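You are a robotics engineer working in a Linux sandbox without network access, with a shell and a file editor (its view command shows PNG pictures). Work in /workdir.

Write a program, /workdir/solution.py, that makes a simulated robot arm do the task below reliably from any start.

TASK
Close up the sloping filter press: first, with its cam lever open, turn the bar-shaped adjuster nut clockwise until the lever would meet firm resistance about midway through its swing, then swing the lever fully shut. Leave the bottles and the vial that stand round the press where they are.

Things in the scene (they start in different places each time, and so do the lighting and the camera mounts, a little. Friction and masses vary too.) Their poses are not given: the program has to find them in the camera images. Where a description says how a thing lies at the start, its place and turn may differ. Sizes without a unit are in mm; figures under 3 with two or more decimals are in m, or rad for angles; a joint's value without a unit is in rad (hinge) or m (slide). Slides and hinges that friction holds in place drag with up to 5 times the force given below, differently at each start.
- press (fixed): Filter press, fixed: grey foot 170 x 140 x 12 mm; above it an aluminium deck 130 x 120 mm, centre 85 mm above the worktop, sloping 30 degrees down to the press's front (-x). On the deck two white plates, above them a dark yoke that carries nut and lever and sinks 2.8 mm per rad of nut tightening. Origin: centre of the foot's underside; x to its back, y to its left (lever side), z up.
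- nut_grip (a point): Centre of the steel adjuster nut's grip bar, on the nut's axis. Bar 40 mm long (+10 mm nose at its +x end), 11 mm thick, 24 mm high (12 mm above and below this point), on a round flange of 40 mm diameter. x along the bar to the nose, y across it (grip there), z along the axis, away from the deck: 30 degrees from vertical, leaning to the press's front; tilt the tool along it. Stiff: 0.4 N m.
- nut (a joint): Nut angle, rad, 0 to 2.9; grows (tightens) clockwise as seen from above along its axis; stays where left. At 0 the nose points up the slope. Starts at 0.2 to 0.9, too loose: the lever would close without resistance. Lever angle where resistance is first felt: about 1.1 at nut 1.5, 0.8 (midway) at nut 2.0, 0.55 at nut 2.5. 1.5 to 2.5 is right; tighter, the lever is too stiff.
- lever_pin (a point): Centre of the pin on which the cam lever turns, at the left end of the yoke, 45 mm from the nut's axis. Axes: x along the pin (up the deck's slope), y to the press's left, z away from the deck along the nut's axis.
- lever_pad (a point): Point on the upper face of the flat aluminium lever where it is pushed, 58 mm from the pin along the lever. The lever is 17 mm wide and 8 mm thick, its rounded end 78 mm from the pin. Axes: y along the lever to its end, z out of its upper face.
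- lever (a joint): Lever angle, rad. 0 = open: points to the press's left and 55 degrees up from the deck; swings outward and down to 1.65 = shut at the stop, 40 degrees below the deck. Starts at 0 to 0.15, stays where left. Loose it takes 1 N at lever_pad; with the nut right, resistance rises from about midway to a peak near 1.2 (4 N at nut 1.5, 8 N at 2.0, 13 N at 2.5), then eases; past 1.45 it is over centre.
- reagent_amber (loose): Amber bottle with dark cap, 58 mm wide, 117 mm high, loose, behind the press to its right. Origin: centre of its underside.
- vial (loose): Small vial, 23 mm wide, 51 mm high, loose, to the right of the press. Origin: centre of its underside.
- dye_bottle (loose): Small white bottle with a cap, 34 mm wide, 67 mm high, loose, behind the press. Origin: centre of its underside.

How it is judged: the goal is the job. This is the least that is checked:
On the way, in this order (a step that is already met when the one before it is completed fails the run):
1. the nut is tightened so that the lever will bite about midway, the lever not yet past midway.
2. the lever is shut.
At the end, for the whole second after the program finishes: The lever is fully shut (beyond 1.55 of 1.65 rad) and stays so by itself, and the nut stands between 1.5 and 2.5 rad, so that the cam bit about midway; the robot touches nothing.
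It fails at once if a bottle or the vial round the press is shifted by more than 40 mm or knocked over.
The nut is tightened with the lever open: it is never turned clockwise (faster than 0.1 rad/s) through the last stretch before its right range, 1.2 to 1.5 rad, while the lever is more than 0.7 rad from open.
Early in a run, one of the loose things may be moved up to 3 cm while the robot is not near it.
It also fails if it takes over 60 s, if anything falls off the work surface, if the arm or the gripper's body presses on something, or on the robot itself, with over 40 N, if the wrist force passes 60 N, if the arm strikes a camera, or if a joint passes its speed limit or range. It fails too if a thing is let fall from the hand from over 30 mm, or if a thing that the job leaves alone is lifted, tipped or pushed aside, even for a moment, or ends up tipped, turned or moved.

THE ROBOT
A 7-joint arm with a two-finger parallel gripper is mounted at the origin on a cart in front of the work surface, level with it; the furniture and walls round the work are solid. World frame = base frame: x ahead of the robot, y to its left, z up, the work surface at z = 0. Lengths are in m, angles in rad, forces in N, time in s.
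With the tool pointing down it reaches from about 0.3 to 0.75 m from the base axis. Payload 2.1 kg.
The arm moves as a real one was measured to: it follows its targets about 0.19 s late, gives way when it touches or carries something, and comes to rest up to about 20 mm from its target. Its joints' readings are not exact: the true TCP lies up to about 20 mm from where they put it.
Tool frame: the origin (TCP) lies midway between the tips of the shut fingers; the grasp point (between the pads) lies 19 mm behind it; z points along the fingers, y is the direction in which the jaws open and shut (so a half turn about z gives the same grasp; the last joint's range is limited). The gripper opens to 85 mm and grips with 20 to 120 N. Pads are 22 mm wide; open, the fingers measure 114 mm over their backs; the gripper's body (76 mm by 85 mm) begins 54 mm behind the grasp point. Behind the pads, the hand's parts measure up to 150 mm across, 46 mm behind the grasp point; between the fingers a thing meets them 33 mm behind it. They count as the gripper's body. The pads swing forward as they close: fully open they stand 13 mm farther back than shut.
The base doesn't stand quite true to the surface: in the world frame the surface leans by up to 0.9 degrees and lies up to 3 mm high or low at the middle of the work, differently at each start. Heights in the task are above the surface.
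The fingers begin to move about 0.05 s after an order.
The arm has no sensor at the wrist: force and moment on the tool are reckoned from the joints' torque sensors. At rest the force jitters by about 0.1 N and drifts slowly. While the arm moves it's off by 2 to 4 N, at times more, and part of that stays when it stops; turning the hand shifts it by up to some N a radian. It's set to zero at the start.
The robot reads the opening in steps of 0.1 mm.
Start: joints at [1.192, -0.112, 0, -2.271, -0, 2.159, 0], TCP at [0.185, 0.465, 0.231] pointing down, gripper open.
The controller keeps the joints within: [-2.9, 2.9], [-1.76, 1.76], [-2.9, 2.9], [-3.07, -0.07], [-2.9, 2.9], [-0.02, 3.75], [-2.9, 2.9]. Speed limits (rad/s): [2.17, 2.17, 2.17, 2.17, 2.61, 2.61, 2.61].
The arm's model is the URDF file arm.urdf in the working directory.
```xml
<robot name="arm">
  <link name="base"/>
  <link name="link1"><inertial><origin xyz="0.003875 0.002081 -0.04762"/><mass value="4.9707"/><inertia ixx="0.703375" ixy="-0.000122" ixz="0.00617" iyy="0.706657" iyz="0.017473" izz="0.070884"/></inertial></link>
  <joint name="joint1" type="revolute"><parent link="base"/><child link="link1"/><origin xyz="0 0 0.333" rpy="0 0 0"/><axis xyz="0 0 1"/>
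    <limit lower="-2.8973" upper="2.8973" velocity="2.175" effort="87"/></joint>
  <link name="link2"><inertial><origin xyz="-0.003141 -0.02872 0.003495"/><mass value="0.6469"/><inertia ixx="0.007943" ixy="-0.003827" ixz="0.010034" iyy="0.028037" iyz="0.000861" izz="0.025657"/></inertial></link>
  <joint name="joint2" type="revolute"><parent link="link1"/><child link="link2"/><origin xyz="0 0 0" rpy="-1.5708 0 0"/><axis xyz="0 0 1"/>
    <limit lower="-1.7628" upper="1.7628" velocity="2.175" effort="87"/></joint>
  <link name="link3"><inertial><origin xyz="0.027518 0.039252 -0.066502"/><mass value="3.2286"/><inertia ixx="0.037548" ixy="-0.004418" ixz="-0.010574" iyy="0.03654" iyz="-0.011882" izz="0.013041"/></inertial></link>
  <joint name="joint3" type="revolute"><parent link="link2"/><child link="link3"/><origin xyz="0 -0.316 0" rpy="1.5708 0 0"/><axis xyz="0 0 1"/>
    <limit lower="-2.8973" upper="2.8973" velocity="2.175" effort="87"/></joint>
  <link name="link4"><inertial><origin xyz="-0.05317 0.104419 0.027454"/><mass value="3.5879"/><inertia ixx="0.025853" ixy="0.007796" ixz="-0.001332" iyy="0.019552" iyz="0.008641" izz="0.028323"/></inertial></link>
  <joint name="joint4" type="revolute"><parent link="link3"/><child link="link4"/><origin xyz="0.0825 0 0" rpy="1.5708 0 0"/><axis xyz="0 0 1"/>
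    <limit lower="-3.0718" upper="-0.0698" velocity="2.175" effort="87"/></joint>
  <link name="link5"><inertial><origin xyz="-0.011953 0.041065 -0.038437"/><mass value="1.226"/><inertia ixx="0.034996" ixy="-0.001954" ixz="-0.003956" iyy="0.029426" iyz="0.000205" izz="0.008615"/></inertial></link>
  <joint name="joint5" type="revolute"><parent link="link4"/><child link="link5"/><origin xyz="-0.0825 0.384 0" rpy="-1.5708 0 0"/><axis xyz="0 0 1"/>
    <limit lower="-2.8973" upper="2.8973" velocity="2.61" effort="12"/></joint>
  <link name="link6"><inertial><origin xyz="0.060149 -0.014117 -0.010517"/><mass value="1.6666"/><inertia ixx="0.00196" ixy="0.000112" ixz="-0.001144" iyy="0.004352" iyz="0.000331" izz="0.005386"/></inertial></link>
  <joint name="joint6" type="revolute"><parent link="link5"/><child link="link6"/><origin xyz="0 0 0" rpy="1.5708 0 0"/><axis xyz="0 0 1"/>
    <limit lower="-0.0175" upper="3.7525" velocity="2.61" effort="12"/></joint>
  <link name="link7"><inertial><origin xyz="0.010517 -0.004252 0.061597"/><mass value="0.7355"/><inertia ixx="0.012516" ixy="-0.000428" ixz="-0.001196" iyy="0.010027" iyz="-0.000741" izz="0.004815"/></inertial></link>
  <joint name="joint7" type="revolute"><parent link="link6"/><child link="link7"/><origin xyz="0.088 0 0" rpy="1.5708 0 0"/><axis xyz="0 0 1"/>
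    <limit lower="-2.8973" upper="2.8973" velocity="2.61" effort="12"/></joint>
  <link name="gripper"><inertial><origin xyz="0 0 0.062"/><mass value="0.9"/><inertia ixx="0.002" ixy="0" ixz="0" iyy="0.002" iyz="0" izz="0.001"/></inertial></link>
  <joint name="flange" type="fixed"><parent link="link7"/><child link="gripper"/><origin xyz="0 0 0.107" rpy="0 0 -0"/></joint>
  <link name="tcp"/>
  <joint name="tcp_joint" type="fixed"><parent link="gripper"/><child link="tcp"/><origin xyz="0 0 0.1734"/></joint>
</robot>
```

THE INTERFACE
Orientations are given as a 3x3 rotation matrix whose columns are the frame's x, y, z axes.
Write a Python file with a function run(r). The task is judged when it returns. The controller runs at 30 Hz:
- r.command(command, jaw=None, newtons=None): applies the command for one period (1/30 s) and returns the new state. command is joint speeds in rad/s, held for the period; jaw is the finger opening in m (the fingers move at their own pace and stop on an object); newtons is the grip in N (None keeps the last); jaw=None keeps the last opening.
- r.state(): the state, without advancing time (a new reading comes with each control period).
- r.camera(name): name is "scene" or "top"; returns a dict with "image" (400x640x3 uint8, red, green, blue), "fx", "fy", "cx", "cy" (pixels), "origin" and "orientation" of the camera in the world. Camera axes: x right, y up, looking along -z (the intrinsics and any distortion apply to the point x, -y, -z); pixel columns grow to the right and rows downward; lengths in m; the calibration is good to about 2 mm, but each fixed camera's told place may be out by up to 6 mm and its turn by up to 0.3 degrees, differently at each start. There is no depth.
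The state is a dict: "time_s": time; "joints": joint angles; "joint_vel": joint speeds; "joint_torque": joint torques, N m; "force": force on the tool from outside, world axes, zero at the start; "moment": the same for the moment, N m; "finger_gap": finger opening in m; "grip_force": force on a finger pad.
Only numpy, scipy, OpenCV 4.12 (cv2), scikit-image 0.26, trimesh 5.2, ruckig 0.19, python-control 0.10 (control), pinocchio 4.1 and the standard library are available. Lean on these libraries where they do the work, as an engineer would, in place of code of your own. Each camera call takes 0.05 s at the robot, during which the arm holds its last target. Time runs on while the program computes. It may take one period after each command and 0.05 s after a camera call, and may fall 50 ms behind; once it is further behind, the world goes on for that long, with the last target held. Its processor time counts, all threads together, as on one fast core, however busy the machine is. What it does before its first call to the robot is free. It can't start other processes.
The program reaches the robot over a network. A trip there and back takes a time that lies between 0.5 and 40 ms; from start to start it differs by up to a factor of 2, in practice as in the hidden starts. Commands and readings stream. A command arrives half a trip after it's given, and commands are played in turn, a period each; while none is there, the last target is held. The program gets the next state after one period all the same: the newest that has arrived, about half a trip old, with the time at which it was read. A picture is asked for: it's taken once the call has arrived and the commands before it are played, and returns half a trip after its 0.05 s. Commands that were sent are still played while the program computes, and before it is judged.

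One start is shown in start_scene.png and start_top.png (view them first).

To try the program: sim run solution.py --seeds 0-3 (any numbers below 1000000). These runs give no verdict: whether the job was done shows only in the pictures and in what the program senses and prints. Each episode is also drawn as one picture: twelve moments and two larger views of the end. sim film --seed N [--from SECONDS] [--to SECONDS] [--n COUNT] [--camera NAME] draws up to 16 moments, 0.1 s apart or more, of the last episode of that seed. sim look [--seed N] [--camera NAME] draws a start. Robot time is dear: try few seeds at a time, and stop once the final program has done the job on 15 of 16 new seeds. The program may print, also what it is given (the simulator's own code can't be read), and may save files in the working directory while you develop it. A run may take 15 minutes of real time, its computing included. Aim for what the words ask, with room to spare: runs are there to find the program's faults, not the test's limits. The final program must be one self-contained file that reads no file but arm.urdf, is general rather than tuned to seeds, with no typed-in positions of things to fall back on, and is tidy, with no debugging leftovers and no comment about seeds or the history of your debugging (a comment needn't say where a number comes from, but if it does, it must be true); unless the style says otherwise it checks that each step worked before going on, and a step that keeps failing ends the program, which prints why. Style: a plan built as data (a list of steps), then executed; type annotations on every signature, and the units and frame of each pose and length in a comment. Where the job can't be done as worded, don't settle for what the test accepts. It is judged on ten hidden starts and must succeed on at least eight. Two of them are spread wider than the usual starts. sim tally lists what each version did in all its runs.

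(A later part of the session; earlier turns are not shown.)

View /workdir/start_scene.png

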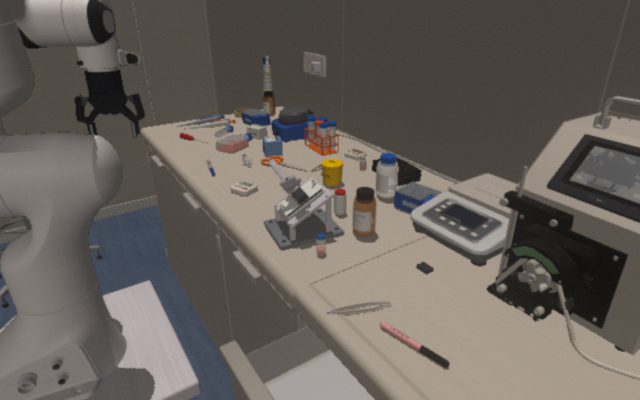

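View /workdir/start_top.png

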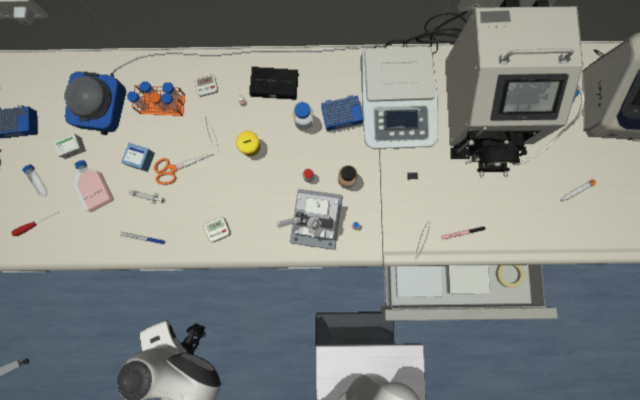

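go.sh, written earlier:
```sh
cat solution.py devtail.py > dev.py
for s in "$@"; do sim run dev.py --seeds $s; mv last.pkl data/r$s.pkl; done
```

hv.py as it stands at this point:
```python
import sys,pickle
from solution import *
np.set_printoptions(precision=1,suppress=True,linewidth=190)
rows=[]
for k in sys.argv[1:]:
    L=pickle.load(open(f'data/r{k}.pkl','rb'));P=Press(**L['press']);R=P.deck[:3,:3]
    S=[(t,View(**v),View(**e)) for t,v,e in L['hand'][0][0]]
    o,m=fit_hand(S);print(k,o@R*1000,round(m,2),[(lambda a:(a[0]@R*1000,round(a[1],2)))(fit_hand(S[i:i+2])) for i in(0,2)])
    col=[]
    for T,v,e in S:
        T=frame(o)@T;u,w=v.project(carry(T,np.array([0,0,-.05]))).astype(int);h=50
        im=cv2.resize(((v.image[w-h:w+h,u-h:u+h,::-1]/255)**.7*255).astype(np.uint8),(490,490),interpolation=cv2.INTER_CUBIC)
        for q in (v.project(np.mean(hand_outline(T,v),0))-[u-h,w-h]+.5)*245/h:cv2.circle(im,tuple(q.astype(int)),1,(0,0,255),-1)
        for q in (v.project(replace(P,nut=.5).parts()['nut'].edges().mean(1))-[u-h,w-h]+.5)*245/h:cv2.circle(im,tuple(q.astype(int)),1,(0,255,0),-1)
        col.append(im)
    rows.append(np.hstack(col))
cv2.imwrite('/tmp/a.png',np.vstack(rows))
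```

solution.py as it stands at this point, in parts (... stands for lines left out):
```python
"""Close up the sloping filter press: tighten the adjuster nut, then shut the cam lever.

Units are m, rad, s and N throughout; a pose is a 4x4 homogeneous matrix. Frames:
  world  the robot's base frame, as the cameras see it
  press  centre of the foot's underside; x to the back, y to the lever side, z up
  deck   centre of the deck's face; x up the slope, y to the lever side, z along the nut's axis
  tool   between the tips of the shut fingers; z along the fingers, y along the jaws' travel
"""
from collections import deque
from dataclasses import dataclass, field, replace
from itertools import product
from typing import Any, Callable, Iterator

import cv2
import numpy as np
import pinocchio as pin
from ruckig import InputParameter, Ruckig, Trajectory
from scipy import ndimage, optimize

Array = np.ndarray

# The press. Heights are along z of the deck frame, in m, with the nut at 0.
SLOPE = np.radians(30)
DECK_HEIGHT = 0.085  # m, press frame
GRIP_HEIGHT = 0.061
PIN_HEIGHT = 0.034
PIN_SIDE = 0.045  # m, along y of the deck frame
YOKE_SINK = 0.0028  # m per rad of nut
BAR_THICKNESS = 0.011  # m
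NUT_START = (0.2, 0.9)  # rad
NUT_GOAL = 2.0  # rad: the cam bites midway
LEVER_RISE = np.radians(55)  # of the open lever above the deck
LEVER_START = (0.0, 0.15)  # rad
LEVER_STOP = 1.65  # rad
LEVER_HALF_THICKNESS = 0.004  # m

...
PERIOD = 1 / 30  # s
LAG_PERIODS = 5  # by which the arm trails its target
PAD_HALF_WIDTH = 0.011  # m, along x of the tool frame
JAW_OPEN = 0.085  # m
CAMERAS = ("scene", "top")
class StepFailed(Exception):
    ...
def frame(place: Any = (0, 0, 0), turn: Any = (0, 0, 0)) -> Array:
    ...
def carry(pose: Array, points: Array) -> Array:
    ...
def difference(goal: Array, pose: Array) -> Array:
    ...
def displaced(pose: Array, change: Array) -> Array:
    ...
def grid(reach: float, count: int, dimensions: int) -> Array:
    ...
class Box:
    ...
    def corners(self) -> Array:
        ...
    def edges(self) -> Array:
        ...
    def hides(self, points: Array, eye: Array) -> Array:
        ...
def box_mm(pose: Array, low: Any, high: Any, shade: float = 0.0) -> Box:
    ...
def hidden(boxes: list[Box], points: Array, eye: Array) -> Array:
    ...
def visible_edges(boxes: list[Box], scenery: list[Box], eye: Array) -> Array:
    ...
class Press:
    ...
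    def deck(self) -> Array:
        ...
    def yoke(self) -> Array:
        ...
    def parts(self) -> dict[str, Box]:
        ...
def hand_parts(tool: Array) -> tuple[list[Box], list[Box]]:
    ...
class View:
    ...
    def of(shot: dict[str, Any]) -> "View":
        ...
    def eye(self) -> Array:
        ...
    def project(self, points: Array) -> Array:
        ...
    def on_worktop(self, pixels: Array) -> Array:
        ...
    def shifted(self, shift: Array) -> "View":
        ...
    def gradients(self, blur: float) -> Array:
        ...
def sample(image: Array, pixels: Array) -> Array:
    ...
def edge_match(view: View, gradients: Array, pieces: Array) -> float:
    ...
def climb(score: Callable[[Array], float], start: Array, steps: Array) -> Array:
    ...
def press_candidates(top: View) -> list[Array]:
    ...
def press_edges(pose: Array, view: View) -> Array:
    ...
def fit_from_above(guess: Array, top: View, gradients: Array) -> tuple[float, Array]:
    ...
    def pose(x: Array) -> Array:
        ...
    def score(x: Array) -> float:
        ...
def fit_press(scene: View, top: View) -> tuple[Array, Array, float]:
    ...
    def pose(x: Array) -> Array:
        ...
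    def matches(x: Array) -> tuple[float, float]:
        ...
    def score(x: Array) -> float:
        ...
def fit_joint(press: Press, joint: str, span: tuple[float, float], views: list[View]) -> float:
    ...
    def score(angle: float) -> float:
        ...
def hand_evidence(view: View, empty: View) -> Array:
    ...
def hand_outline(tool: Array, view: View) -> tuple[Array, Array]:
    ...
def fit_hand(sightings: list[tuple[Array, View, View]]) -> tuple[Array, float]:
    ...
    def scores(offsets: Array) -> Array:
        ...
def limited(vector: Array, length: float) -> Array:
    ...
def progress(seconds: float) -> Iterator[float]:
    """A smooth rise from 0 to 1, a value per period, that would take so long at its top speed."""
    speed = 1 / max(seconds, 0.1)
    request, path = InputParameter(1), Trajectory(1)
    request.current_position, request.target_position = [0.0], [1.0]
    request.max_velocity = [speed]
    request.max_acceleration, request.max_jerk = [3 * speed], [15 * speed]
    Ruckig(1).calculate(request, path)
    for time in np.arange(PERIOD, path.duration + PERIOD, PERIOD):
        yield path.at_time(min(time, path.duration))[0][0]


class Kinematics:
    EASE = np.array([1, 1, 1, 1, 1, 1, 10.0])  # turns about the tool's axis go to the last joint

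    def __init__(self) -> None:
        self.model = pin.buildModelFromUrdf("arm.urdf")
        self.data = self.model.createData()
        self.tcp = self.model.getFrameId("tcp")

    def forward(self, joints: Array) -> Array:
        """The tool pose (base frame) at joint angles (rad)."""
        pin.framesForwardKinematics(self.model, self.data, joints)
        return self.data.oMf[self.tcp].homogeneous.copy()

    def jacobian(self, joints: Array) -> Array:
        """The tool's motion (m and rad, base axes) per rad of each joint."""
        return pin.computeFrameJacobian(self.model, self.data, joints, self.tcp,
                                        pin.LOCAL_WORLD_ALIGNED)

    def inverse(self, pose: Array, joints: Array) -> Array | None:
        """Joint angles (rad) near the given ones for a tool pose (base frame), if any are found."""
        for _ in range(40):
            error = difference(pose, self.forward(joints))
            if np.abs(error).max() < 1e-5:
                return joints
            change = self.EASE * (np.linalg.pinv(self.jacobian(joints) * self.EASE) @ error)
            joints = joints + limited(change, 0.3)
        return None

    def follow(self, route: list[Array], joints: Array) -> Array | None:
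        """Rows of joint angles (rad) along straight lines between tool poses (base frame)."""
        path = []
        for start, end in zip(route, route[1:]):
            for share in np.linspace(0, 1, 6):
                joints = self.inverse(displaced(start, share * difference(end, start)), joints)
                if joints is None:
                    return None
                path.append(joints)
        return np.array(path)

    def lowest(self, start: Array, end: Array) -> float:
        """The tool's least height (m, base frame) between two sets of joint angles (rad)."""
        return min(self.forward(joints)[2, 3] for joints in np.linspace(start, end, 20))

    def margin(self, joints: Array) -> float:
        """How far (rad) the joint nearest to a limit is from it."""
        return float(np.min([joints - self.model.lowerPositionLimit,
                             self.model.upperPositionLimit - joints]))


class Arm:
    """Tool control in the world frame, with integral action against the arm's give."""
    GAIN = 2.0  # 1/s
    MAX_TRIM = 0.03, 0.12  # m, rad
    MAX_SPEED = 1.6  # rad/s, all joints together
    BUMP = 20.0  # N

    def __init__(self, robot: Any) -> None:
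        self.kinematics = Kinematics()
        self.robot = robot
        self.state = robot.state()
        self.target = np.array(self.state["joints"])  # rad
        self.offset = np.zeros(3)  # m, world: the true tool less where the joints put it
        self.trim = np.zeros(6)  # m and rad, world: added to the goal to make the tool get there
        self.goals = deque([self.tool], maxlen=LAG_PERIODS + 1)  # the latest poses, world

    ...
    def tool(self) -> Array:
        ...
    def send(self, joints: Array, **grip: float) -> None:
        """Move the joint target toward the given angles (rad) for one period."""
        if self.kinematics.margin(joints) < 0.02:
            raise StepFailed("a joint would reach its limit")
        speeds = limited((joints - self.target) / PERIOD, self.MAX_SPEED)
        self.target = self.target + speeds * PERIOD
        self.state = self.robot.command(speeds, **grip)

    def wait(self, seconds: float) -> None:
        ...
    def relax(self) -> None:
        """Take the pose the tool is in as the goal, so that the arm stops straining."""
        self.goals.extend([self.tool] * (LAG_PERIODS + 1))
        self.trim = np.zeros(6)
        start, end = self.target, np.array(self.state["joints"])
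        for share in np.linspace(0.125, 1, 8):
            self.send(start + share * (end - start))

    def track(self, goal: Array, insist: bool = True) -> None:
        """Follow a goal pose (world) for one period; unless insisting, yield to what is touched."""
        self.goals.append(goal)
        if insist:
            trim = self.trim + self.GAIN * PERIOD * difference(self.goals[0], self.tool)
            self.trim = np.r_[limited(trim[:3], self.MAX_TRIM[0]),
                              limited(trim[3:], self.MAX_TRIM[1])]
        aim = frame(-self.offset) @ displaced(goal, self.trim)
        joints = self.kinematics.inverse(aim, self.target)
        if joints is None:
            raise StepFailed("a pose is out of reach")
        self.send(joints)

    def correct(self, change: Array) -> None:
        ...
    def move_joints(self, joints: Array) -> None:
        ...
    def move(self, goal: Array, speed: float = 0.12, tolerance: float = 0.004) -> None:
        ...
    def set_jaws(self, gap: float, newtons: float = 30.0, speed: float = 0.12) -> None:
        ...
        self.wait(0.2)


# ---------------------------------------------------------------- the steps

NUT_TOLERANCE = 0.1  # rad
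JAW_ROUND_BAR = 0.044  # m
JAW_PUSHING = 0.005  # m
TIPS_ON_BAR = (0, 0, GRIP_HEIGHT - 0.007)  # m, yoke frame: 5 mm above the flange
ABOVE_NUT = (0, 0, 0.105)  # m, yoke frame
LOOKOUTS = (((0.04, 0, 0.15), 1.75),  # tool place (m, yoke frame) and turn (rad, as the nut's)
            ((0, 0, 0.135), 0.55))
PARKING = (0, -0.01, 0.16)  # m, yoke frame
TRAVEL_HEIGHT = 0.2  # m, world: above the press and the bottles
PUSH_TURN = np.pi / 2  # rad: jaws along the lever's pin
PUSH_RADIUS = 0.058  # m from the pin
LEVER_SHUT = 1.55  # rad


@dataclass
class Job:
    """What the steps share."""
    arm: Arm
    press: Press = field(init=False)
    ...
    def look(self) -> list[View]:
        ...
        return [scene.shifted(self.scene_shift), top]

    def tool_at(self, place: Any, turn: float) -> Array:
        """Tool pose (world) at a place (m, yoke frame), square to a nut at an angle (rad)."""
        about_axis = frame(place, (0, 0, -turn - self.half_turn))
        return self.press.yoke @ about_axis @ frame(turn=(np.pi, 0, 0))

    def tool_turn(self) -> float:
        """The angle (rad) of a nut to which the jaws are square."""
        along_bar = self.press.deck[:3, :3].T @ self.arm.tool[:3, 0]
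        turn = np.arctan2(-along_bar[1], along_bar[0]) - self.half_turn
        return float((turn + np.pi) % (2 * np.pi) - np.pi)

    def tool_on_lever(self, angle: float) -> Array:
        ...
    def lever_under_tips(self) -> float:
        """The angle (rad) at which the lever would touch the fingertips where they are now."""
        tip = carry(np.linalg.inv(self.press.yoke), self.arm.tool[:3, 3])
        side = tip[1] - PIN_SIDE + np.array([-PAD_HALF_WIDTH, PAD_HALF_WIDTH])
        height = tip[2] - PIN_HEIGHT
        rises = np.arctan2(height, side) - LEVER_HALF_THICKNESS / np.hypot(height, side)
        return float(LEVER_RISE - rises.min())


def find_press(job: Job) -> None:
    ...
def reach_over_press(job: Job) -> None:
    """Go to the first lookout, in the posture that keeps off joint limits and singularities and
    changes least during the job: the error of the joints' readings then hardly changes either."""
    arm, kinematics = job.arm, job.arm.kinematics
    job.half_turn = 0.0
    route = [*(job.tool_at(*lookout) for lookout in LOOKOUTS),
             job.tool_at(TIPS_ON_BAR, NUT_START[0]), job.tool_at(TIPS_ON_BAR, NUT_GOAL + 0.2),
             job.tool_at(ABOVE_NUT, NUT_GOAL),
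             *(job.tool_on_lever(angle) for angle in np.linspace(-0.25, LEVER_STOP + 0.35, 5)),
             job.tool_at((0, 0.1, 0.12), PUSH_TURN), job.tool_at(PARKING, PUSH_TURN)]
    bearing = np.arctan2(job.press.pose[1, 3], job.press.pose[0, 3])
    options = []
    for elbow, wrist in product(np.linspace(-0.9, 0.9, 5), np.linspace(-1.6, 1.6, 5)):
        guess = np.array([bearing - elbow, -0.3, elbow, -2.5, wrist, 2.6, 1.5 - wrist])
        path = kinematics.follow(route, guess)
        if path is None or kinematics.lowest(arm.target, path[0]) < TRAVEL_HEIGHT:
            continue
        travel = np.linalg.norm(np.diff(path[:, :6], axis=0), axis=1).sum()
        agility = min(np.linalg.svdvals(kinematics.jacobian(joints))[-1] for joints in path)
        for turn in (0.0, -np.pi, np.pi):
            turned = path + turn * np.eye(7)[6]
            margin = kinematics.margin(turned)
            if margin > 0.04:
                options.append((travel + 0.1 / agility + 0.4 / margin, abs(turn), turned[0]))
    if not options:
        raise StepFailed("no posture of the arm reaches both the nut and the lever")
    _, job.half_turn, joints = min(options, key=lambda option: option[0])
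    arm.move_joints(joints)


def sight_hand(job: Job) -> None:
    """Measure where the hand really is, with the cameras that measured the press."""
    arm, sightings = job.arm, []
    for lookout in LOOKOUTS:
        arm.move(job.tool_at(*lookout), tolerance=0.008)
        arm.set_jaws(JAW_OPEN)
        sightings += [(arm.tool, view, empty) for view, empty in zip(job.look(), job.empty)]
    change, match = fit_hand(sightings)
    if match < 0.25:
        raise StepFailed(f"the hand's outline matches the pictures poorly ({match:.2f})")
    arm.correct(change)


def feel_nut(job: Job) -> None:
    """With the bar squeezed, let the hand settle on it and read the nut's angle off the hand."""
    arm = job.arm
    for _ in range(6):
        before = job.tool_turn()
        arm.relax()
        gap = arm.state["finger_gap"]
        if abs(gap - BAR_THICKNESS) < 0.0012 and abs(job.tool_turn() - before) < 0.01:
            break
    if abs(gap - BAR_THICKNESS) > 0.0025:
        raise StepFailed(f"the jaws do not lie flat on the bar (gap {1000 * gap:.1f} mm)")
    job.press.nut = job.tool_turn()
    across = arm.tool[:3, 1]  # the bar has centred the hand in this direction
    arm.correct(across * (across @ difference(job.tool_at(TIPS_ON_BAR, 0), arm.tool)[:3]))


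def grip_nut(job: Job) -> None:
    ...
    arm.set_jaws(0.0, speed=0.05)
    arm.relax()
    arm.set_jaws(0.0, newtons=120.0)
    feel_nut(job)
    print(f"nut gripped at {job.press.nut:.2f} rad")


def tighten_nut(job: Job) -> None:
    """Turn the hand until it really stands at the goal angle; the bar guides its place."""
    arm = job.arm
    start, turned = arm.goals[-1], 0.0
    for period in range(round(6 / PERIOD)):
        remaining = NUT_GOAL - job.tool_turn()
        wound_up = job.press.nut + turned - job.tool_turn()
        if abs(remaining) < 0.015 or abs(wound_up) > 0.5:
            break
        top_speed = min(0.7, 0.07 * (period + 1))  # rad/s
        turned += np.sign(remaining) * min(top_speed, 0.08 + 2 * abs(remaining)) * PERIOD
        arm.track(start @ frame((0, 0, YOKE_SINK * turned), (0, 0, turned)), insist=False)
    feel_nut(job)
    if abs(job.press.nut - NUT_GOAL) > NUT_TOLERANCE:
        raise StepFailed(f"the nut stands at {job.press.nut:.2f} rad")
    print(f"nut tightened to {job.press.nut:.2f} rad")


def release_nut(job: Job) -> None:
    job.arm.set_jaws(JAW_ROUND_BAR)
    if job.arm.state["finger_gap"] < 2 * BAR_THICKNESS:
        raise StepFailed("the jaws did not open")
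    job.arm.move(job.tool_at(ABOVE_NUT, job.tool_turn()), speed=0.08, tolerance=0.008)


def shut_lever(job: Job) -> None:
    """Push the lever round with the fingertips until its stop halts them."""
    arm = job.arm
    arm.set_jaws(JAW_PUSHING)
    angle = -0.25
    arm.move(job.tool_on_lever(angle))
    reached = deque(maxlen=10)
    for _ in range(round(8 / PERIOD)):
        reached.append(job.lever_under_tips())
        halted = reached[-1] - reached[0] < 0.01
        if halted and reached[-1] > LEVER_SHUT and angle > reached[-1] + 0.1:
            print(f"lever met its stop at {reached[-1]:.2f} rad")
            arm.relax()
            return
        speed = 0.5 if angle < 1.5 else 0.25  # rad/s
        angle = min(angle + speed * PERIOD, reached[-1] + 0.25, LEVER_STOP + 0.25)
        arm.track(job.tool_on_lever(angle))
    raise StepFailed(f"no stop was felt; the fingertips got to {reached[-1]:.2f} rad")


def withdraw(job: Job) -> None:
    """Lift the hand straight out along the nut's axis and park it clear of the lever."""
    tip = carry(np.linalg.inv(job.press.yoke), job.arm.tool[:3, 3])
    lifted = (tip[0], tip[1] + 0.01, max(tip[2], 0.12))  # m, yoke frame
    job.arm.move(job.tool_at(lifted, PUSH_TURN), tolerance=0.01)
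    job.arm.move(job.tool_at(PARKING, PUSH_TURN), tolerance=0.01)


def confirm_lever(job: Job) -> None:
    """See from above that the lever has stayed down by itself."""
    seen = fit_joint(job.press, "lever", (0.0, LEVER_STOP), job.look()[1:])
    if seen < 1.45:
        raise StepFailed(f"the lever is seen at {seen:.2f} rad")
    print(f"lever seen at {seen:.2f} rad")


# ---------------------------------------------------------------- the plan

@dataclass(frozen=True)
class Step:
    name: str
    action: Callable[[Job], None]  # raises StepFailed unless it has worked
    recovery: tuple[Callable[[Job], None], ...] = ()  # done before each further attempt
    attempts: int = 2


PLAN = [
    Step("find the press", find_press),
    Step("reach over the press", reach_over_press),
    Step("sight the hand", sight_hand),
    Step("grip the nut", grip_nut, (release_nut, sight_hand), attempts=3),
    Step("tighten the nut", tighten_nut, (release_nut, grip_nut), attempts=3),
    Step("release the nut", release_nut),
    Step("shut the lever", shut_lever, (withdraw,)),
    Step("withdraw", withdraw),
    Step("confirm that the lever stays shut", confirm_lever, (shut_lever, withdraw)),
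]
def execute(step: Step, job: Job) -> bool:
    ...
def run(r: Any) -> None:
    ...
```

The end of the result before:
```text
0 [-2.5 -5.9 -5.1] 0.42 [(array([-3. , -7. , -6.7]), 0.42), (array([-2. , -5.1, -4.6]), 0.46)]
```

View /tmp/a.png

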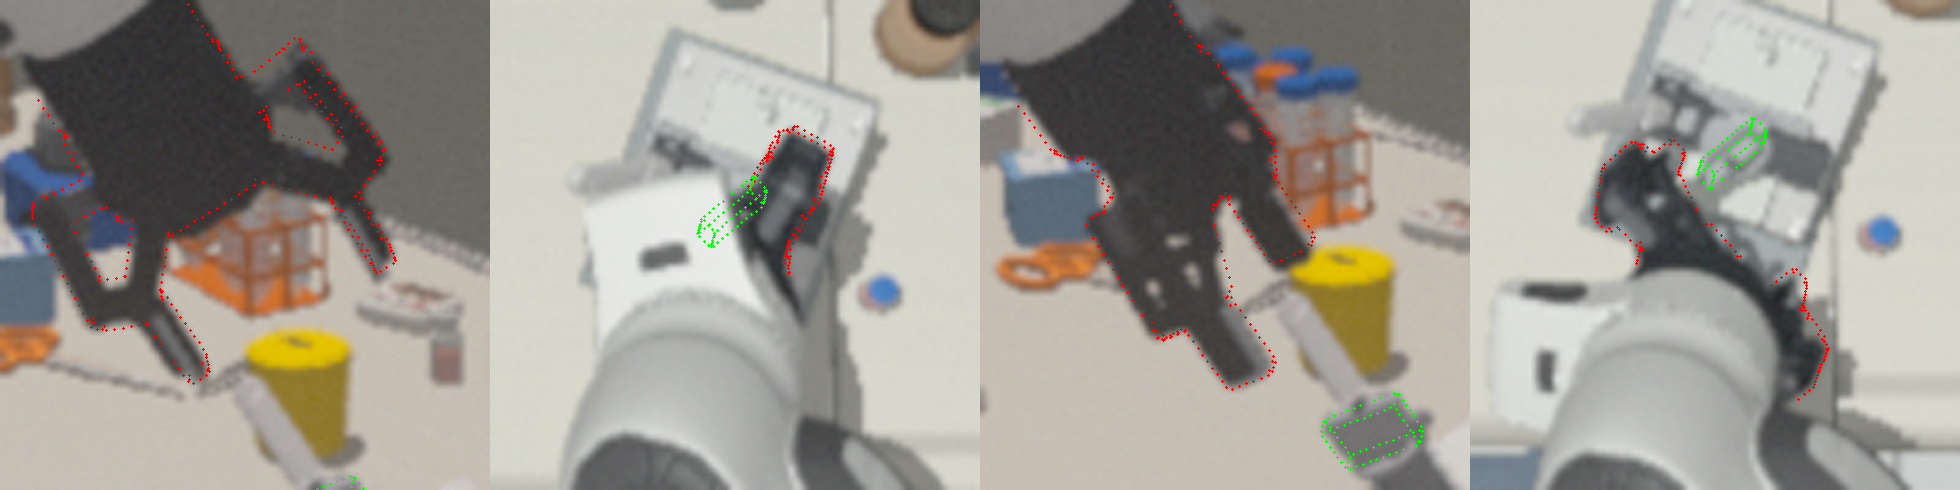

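```bash
cd /workdir; python - <<'E'
s=open('solution.py').read()
def rep(a,b):
    global s
    assert s.count(a)==1,a
    s=s.replace(a,b)
def between(a,b,new):
    global s
    s=s[:s.index(a)]+new+s[s.index(b):]
rep("GRIP_HEIGHT = 0.061\nPIN_HEIGHT = 0.034","GRIP_HEIGHT = 0.062\nBAR_TOP = GRIP_HEIGHT + 0.012\nPIN_HEIGHT = 0.035")
rep("    GAIN = 2.0  # 1/s\n","    PROPORTIONAL_GAIN = 0.8\n    INTEGRAL_GAIN = 4.0  # 1/s\n")
rep("with integral action against the arm's give","with feedback against the arm's friction and give")
rep('''        if insist:
            trim = self.trim + self.GAIN * PERIOD * difference(self.goals[0], self.tool)
''','''        if insist:
            error = difference(self.goals[0], self.tool)
            trim = (self.trim + self.INTEGRAL_GAIN * PERIOD * error
                    + self.PROPORTIONAL_GAIN * (error - self.error))
            self.error = error
''')
rep("        self.goals = deque([self.tool]","        self.error = np.zeros(6)  # m and rad, world: by which the tool last missed its goal\n        self.goals = deque([self.tool]")
rep("        self.trim = np.zeros(6)\n","        self.trim, self.error = np.zeros(6), np.zeros(6)\n")
between("def feel_nut","def tighten_nut",'''def touch_nut(job: Job) -> None:
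    """Set the fingertips down on top of the bar, to know their height better than by sight."""
    arm, axis = job.arm, job.press.deck[:3, 2]
    reach = 0.018  # m either side of where the top is expected
    arm.set_jaws(JAW_PUSHING)
    arm.move(job.tool_at((0, 0, BAR_TOP + reach), job.press.nut), speed=0.06)
    free_force, heights = arm.state["force"], deque(maxlen=6)
    for height in np.arange(BAR_TOP + reach, BAR_TOP - reach, -0.014 * PERIOD):
        arm.track(job.tool_at((0, 0, height), job.press.nut))
        heights.append(job.tips()[2])
        halted = heights[0] - heights[-1] < 0.0005 and heights[-1] - height > 0.004
        if halted and (arm.state["force"] - free_force) @ axis > TOUCH_FORCE:
            arm.relax()
            arm.correct(axis * (BAR_TOP - heights[-1]))
            return
    raise StepFailed("the fingertips did not meet the bar")


def feel_nut(job: Job) -> None:
    """With the bar squeezed, let the hand settle on it and read the nut's angle off the hand."""
    arm = job.arm
    for _ in range(8):
        before = job.tool_turn()
        arm.relax()
        gap = arm.state["finger_gap"]
        flat = JAW_ON_BAR[0] < gap < JAW_ON_BAR[1]
        if flat and abs(job.tool_turn() - before) < 0.01:
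            break
    if not flat:
        raise StepFailed(f"the jaws do not lie flat on the bar (gap {1000 * gap:.1f} mm)")
    job.press.nut = job.tool_turn()
    across = arm.tool[:3, 1]  # the bar has centred the hand in this direction
    arm.correct(across * (across @ difference(job.tool_at(TIPS_ON_BAR, 0), arm.tool)[:3]))


def grip_nut(job: Job) -> None:
    """Close on the bar, lightly and then hard; the squeeze squares hand and bar to each other."""
    arm = job.arm
    arm.move(job.tool_at((0, 0, BAR_TOP + 0.006), job.press.nut), speed=0.04)
    arm.set_jaws(JAW_ROUND_BAR)
    arm.move(job.tool_at(TIPS_ON_BAR, job.press.nut), speed=0.025, tolerance=0.002)
    arm.set_jaws(0.0, speed=0.05)
    arm.relax()
    arm.set_jaws(0.0, newtons=120.0)
    feel_nut(job)
    print(f"nut gripped at {job.press.nut:.2f} rad")


''')
rep("BAR_THICKNESS = 0.011  # m\n","")
rep('< 2 * BAR_THICKNESS','< JAW_ROUND_BAR / 2')
rep("JAW_PUSHING = ","JAW_ON_BAR = (0.006, 0.0105)  # m: squeezed hard, the 11 mm bar reads about 9 mm\nJAW_PUSHING = ")
rep("LEVER_SHUT = 1.55  # rad\n","LEVER_OVER_CENTRE = 1.45  # rad\nTOUCH_FORCE = 7.0  # N\nMAX_PUSH = 40.0  # N\n")
rep("seen < 1.45","seen < LEVER_OVER_CENTRE")
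rep('''    def tool_turn(self)''','''    def tips(self) -> Array:
        """Where the tool is (m, yoke frame)."""
        return carry(np.linalg.inv(self.press.yoke), self.arm.tool[:3, 3])

    def tool_turn(self)''')
rep("        tip = carry(np.linalg.inv(self.press.yoke), self.arm.tool[:3, 3])","        tip = self.tips()")
rep("    tip = carry(np.linalg.inv(job.press.yoke), job.arm.tool[:3, 3])","    tip = job.tips()")
between("    reached = deque(maxlen=10)","def withdraw",'''    free_force, easiest, reached = arm.state["force"], np.inf, deque(maxlen=8)
    for _ in range(round(8 / PERIOD)):
        reached.append(job.lever_under_tips())
        face = job.press.deck @ frame(turn=(LEVER_RISE - reached[-1], 0, 0))
        push = (arm.state["force"] - free_force) @ face[:3, 2]
        if reached[-1] > LEVER_OVER_CENTRE:
            easiest = min(easiest, push)
            halted = reached[-1] - reached[0] < 0.01 and angle > LEVER_STOP
            if halted and push > easiest + TOUCH_FORCE:
                print(f"lever met its stop at {reached[-1]:.2f} rad")
                arm.relax()
                return
        if push > MAX_PUSH:
            raise StepFailed(f"the lever resists with {push:.0f} N at {reached[-1]:.2f} rad")
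        speed = 0.45 if angle < LEVER_OVER_CENTRE else 0.2  # rad/s
        angle = min(angle + speed * PERIOD, reached[-1] + 0.25, LEVER_STOP + 0.3)
        arm.track(job.tool_on_lever(angle))
    raise StepFailed(f"no stop was felt; the fingertips got to {reached[-1]:.2f} rad")


''')
rep('''    Step("grip the nut", grip_nut, (release_nut, sight_hand), attempts=3),''','''    Step("touch the nut", touch_nut, (sight_hand,)),
    Step("grip the nut", grip_nut, (release_nut, sight_hand, touch_nut)),''')
rep("  tool   between","  yoke   the deck frame, lowered by as much as the nut has sunk the yoke\n  tool   between")
open('solution.py','w').write(s)
E
sed -i 's/TOUCH=True/TOUCH=False/' devtail.py
cat > plot.py <<'E'
import sys,pickle
from solution import *
rows=[]
for k in sys.argv[1:]:
    L=pickle.load(open(f'data/r{k}.pkl','rb'))
    class R:
        def state(s):return L['log'][0][0]
    j=Job(Arm(R()));j.press=Press(**L['press']);j.half_turn=L['half'];D=j.press.deck;Rr=D[:3,:3];A=[]
    for i,(s,tg,off,trim,goal) in enumerate(L['log']):
        j.arm.state=s;j.arm.offset=off;g=L['log'][max(i-5,0)]
        A.append([s['time_s'],*((j.arm.tool[:3,3]-off-g[4][:3,3]+g[2])@Rr*1000),*(s['force']@Rr),j.tool_turn(),j.lever_under_tips(),s['moment']@Rr[:,2]])
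    A=np.array(A);col=[]
    for c,lim,name in((1,15,'err mm'),(4,30,'force'),(7,3,'turn,lever,Mz')):
        im=np.full((300,660,3),255,np.uint8)
        for y in range(0,300,50):cv2.line(im,(0,y),(660,y),(200,200,200))
        for t in range(0,45,5):cv2.line(im,(t*16,0),(t*16,300),(220,220,220))
        for i,cl in enumerate(((0,0,255),(0,160,0),(255,0,0))):cv2.polylines(im,[np.c_[A[:,0]*16,150-A[:,c+i]/lim*150].astype(np.int32)],False,cl)
        cv2.putText(im,f'{k} {name} +-{lim}',(70,15),0,.5,(0,0,0));col.append(im)
    rows.append(np.hstack(col))
cv2.imwrite('/tmp/p.png',np.vstack(rows))
E
bash go.sh 5 7 9; python plot.py 0 5 7 9
```

View /tmp/p.png

```text
seed 5: ran (33.68 s, 1.21 s of it while the program computed)
  peaks (forces smoothed over 0.04 s; joint_speed as a share of its limit): {'wrist_N': 13.0, 'joint_speed': 0.41}
  printed:
      press [0.51 0.12] 0.04 q [ 0.78 -0.48 -0.6  -2.73 -0.9   2.72 -0.5 ]
      hand match 0.43
      correct (deck mm) [-9.18 -4.75 -3.17] gap 0.085008
      correct (deck mm) [-0.   -0.   -3.05] gap 0.004968
      correct (deck mm) [-0.9  -1.49 -0.01] gap 0.008418
    nut gripped at 0.54 rad
      correct (deck mm) [ 1.71 -0.79 -0.01] gap 0.008418
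    nut tightened to 2.01 rad
    lever met its stop at 1.66 rad
    lever seen at 1.62 rad
    the press is closed
       [0.0, 2.9, 6.1, 10.9, 16.1, 19.1, 21.1, 28.8, 32.3, 32.3]
seed 5 drawn, picture: /workdir/pics/film_15_5.png
1 run
seed 7: ran (33.41 s, 1.53 s of it while the program computed)
  peaks (forces smoothed over 0.04 s; joint_speed as a share of its limit): {'wrist_N': 14.51, 'joint_speed': 0.45}
  printed:
      press [0.61 0.1 ] -0.75 q [ 0.41  0.04 -0.06 -2.19 -0.68  2.36  0.16]
      hand match 0.31
      correct (deck mm) [-3.33 -8.01 -5.19] gap 0.085008
      correct (deck mm) [ 0.   -0.   -5.53] gap 0.004968
      correct (deck mm) [-0.97 -1.53 -0.  ] gap 0.008418
    nut gripped at 0.57 rad
      correct (deck mm) [-0.69  0.32  0.  ] gap 0.008418
    nut tightened to 2.00 rad
    lever met its stop at 1.64 rad
    lever seen at 1.65 rad
    the press is closed
       [0.0, 2.7, 5.9, 10.7, 15.8, 18.9, 20.8, 28.4, 32.0, 32.0]
seed 7 drawn, picture: /workdir/pics/film_16_7.png
1 run
seed 9: ran (34.59 s, 1.32 s of it while the program computed)
  peaks (forces smoothed over 0.04 s; joint_speed as a share of its limit): {'wrist_N': 17.43, 'joint_speed': 0.45}
  printed:
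      press [0.53 0.24] 0.43 q [ 0.77 -0.26 -0.39 -2.63 -0.29  2.91  1.95]
      hand match 0.47
      correct (deck mm) [-6.2  -2.88 -6.63] gap 0.085008
      correct (deck mm) [-0.    0.   -3.06] gap 0.004968
      correct (deck mm) [-0.27 -0.45 -0.  ] gap 0.008418
    nut gripped at 0.55 rad
      correct (deck mm) [-2.66  1.24 -0.01] gap 0.008418
    nut tightened to 2.01 rad
    lever met its stop at 1.61 rad
    lever seen at 1.65 rad
    the press is closed
       [0.0, 3.5, 6.7, 11.8, 17.2, 20.3, 22.3, 29.7, 33.2, 33.2]
seed 9 drawn, picture: /workdir/pics/film_17_9.png
1 run
```

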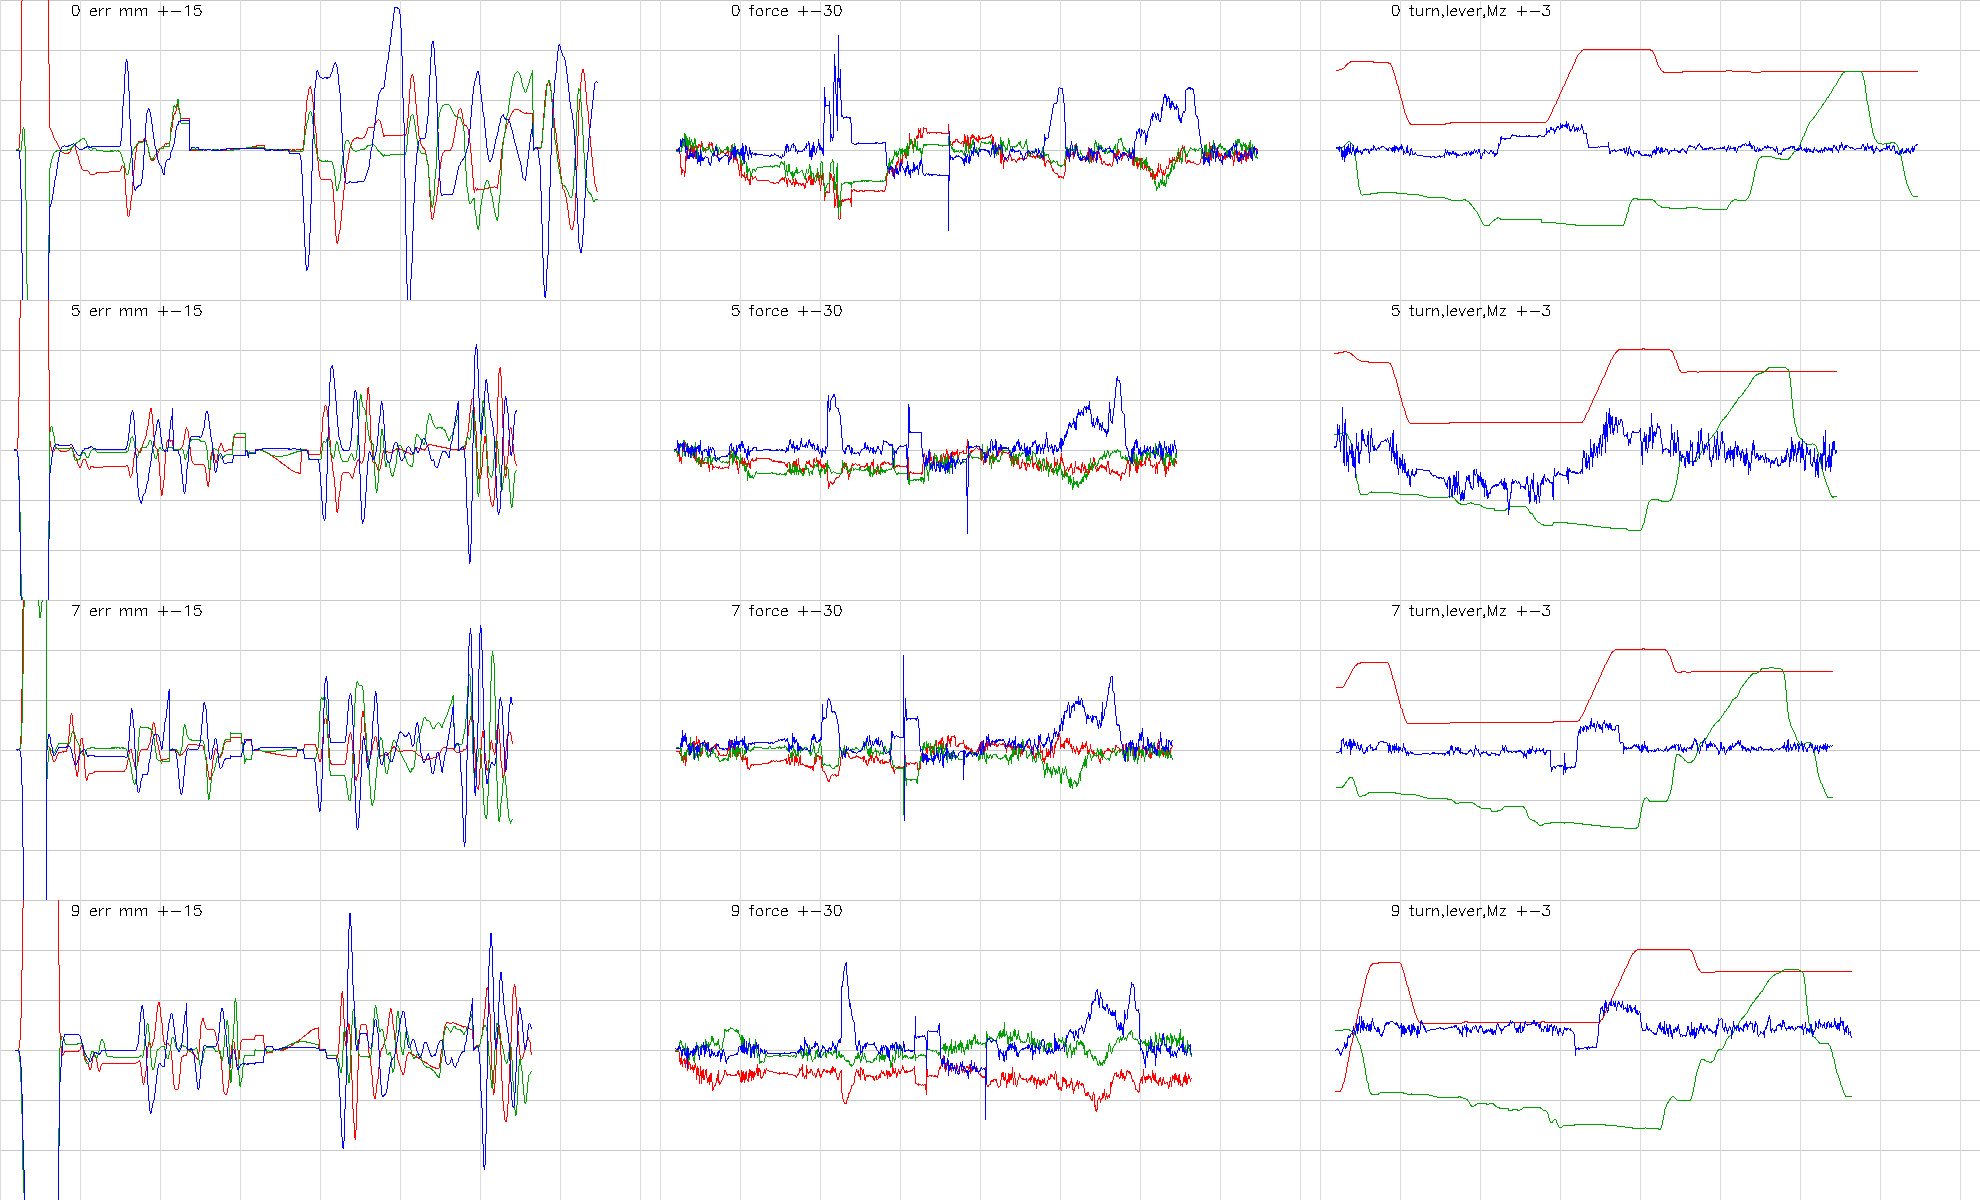

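```bash
cd /workdir; python hv.py 5 7 9; cat > ends.py <<'E'
import sys,pickle
from solution import *
T=[]
for k in sys.argv[1:]:
    L=pickle.load(open(f'data/r{k}.pkl','rb'));P=Press(**L['press']);P.lever=1.65;col=[]
    for v,h in zip(L['views'][-1],(38,34)):
        v=View(**v);u,w=v.project(carry(P.deck,np.array([0,.03,.03]))).astype(int);im=v.image[w-h:w+h,u-h:u+h,::-1]
        im=cv2.resize(np.clip(im*235/np.percentile(im,98),0,255).astype(np.uint8),(320,320),interpolation=cv2.INTER_CUBIC)
        for n in('nut','lever'):
            for q in (v.project(P.parts()[n].corners())-[u-h,w-h]+.5)*160/h:cv2.circle(im,tuple(q.astype(int)),1,(0,0,255),-1)
        cv2.putText(im,k,(5,20),0,.6,(255,0,0),2);col.append(im)
    T.append(np.hstack(col))
while len(T)%3:T.append(T[0]*0)
cv2.imwrite('/tmp/e.png',np.vstack([np.hstack(T[i:i+3]) for i in range(0,len(T),3)]))
E
python ends.py 5 7 9
```

View /tmp/a.png

View /tmp/e.png

```text
5 [-9.2 -4.7 -3.2] 0.43 [(array([-9.8, -5.4, -4.2]), 0.41), (array([-8.3, -4.2, -1.7]), 0.49)]
7 [-3.3 -8.  -5.2] 0.31 [(array([-4.9, -7.5, -7. ]), 0.33), (array([-2.8, -8.4, -3.6]), 0.32)]
9 [-6.2 -2.9 -6.6] 0.47 [(array([-6.3, -3.1, -5.4]), 0.43), (array([-5.8, -2.2, -7. ]), 0.51)]
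```

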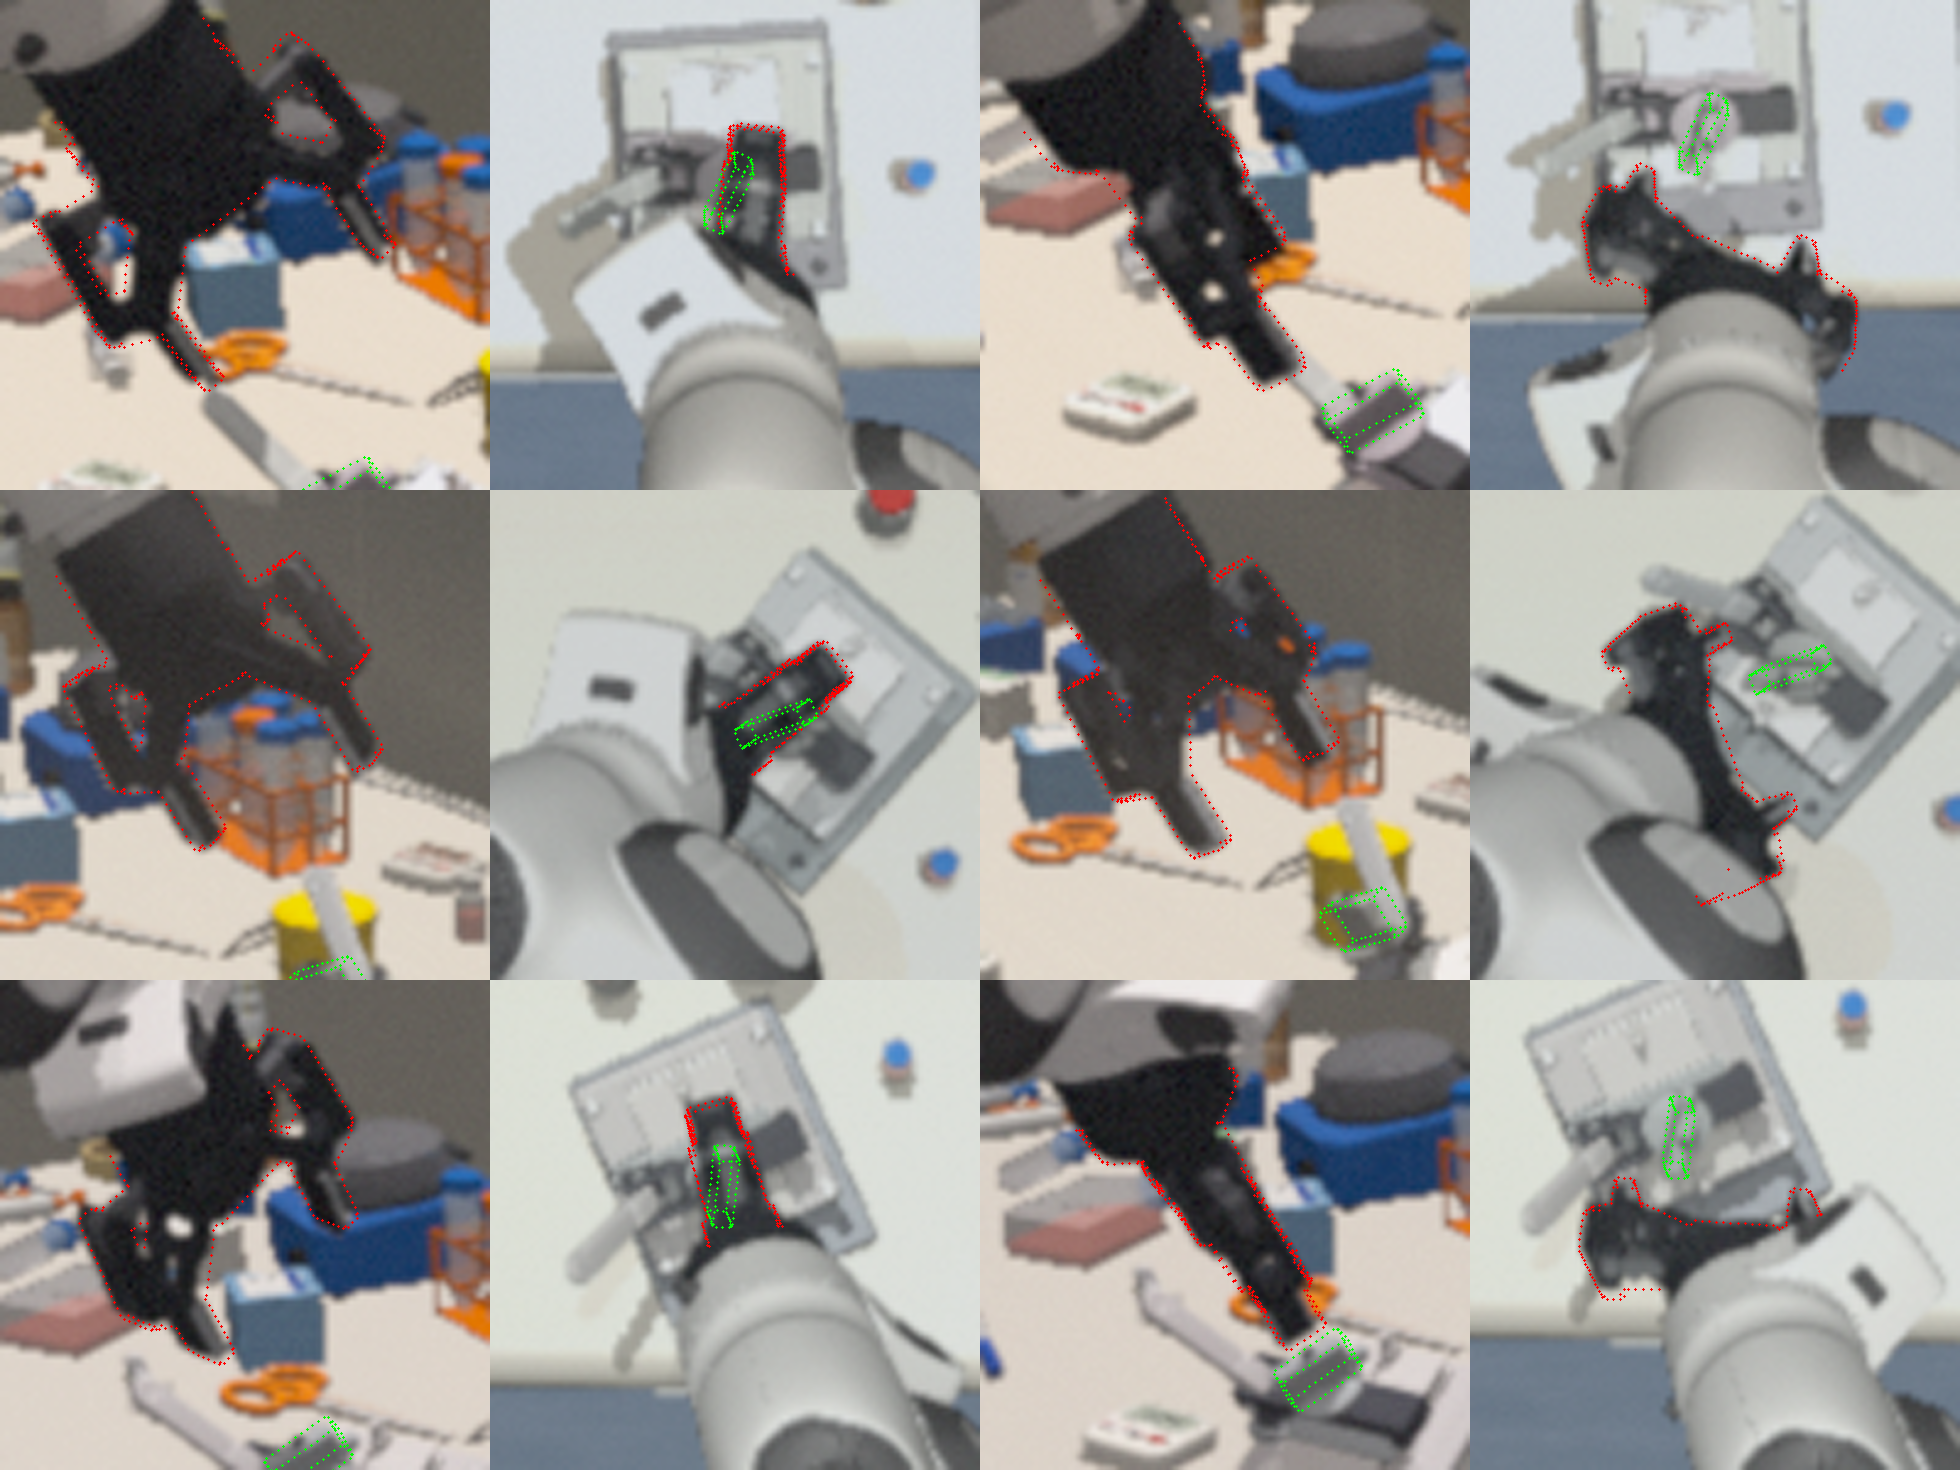

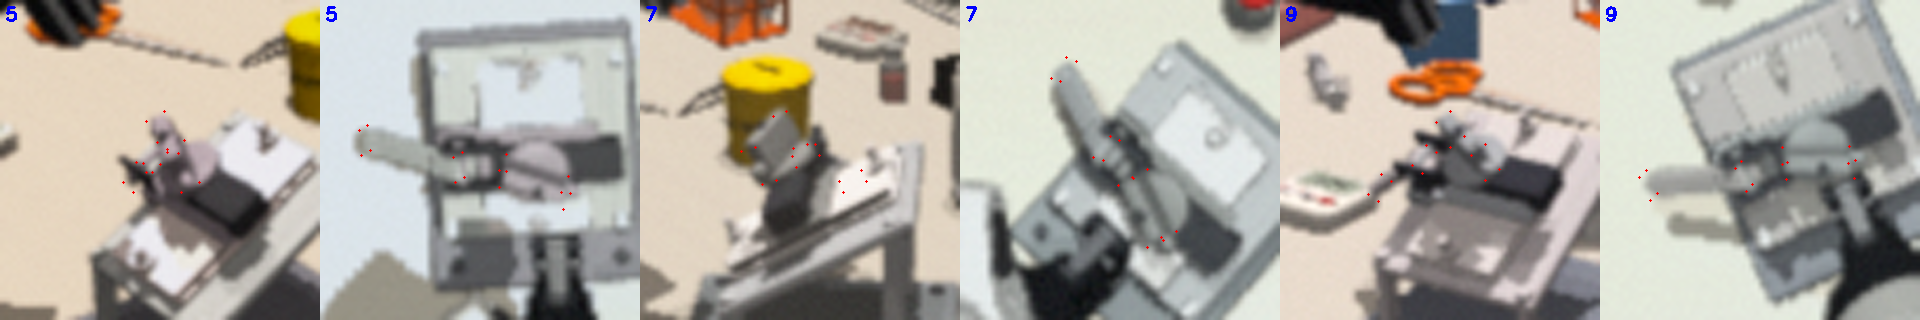

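```bash
cd /workdir; python - <<'E'
s=open('solution.py').read()
def rep(a,b):
    global s
    assert s.count(a)==1,a
    s=s.replace(a,b)
rep('''        if self.kinematics.margin(joints) < 0.02:
            raise StepFailed("a joint would reach its limit")
''','''        model = self.kinematics.model
        joints = np.clip(joints, model.lowerPositionLimit + 0.04, model.upperPositionLimit - 0.04)
''')
rep("match < 0.25","match < 0.17")
rep("for _ in range(8):\n        before","for _ in range(12):\n        before")
rep('''def release_nut(job: Job) -> None:
''','''def lift_hand(job: Job) -> None:
    job.arm.move(job.tool_at(ABOVE_NUT, job.tool_turn()), speed=0.06, tolerance=0.008)


def release_nut(job: Job) -> None:
''')
rep('''    job.arm.move(job.tool_at(ABOVE_NUT, job.tool_turn()), speed=0.08, tolerance=0.008)
''','''    lift_hand(job)
''')
rep("touch_nut, (sight_hand,))","touch_nut, (lift_hand, sight_hand))")
rep("arm.move(job.tool_on_lever(angle))","arm.move(job.tool_on_lever(angle), speed=0.07)")
rep("    angle = -0.25\n","    angle = PUSH_FROM\n");rep("np.linspace(-0.25, LEVER_STOP + 0.35, 5)","np.linspace(PUSH_FROM, PUSH_UNTIL, 5)");rep("LEVER_STOP + 0.3)","PUSH_UNTIL)")
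rep("LEVER_OVER_CENTRE = 1.45  # rad\n","PUSH_FROM, PUSH_UNTIL = -0.25, LEVER_STOP + 0.3  # rad of lever: the most that the goal sweeps\nLEVER_OVER_CENTRE = 1.45  # rad\n")
open('solution.py','w').write(s)
E
cat > t4.py <<'E'
from solution import *
import pickle,solution as S
for k in range(12):
    d=pickle.load(open(f'data/s{k}.pkl','rb'));sc,tp=View.of(d['scene']),View.of(d['top']);g=tp.gradients(1.2);C=press_candidates(tp)
    S.press_candidates=lambda t:C[1:];w=S.fit_press(sc,tp)[2];S.press_candidates=press_candidates
    print(k,[round(fit_from_above(c,tp,g)[0],2) for c in C],'true %.2f wrong %.2f'%(S.fit_press(sc,tp)[2],w))
for k in(5,7,9):
    L=pickle.load(open(f'data/r{k}.pkl','rb'))
    print([round(fit_hand([(frame(o)@t,View(**v),View(**e)) for t,v,e in L['hand'][0][0]])[1],2) for o in((.015,.015,.015),(-.025,-.025,-.025),(.07,0,0),(0,.07,0),(0,0,.07))])
E
OMP_NUM_THREADS=1 python t4.py
```

```text
0 [0.35, 0.47, 0.17, 0.47] true 0.44 wrong 0.44
1 [0.38, 0.53, 0.16, 0.51] true 0.49 wrong 0.49
2 [0.37, 0.2, 0.51, 0.44] true 0.48 wrong 0.48
3 [0.52, 0.37, 0.16, 0.1] true 0.48 wrong 0.31
4 [0.37, 0.47, 0.17, 0.09] true 0.44 wrong 0.44
5 [0.35, 0.54, 0.16, 0.22] true 0.50 wrong 0.50
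6 [0.47, 0.33, 0.16, 0.09] true 0.43 wrong 0.27
7 [0.55, 0.35, 0.16, 0.3] true 0.52 wrong 0.31
8 [0.37, 0.54, 0.16, 0.22] true 0.51 wrong 0.51
9 [0.49, 0.37, 0.21, 0.46] true 0.46 wrong 0.38
10 [0.53, 0.36, 0.14, 0.21] true 0.46 wrong 0.30
11 [0.38, 0.2, 0.2, 0.35] true 0.32 wrong 0.29
[0.43, 0.42, 0.04, 0.24, 0.17]
[0.31, 0.32, 0.04, 0.12, 0.16]
[0.47, 0.46, 0.08, 0.27, 0.18]
```

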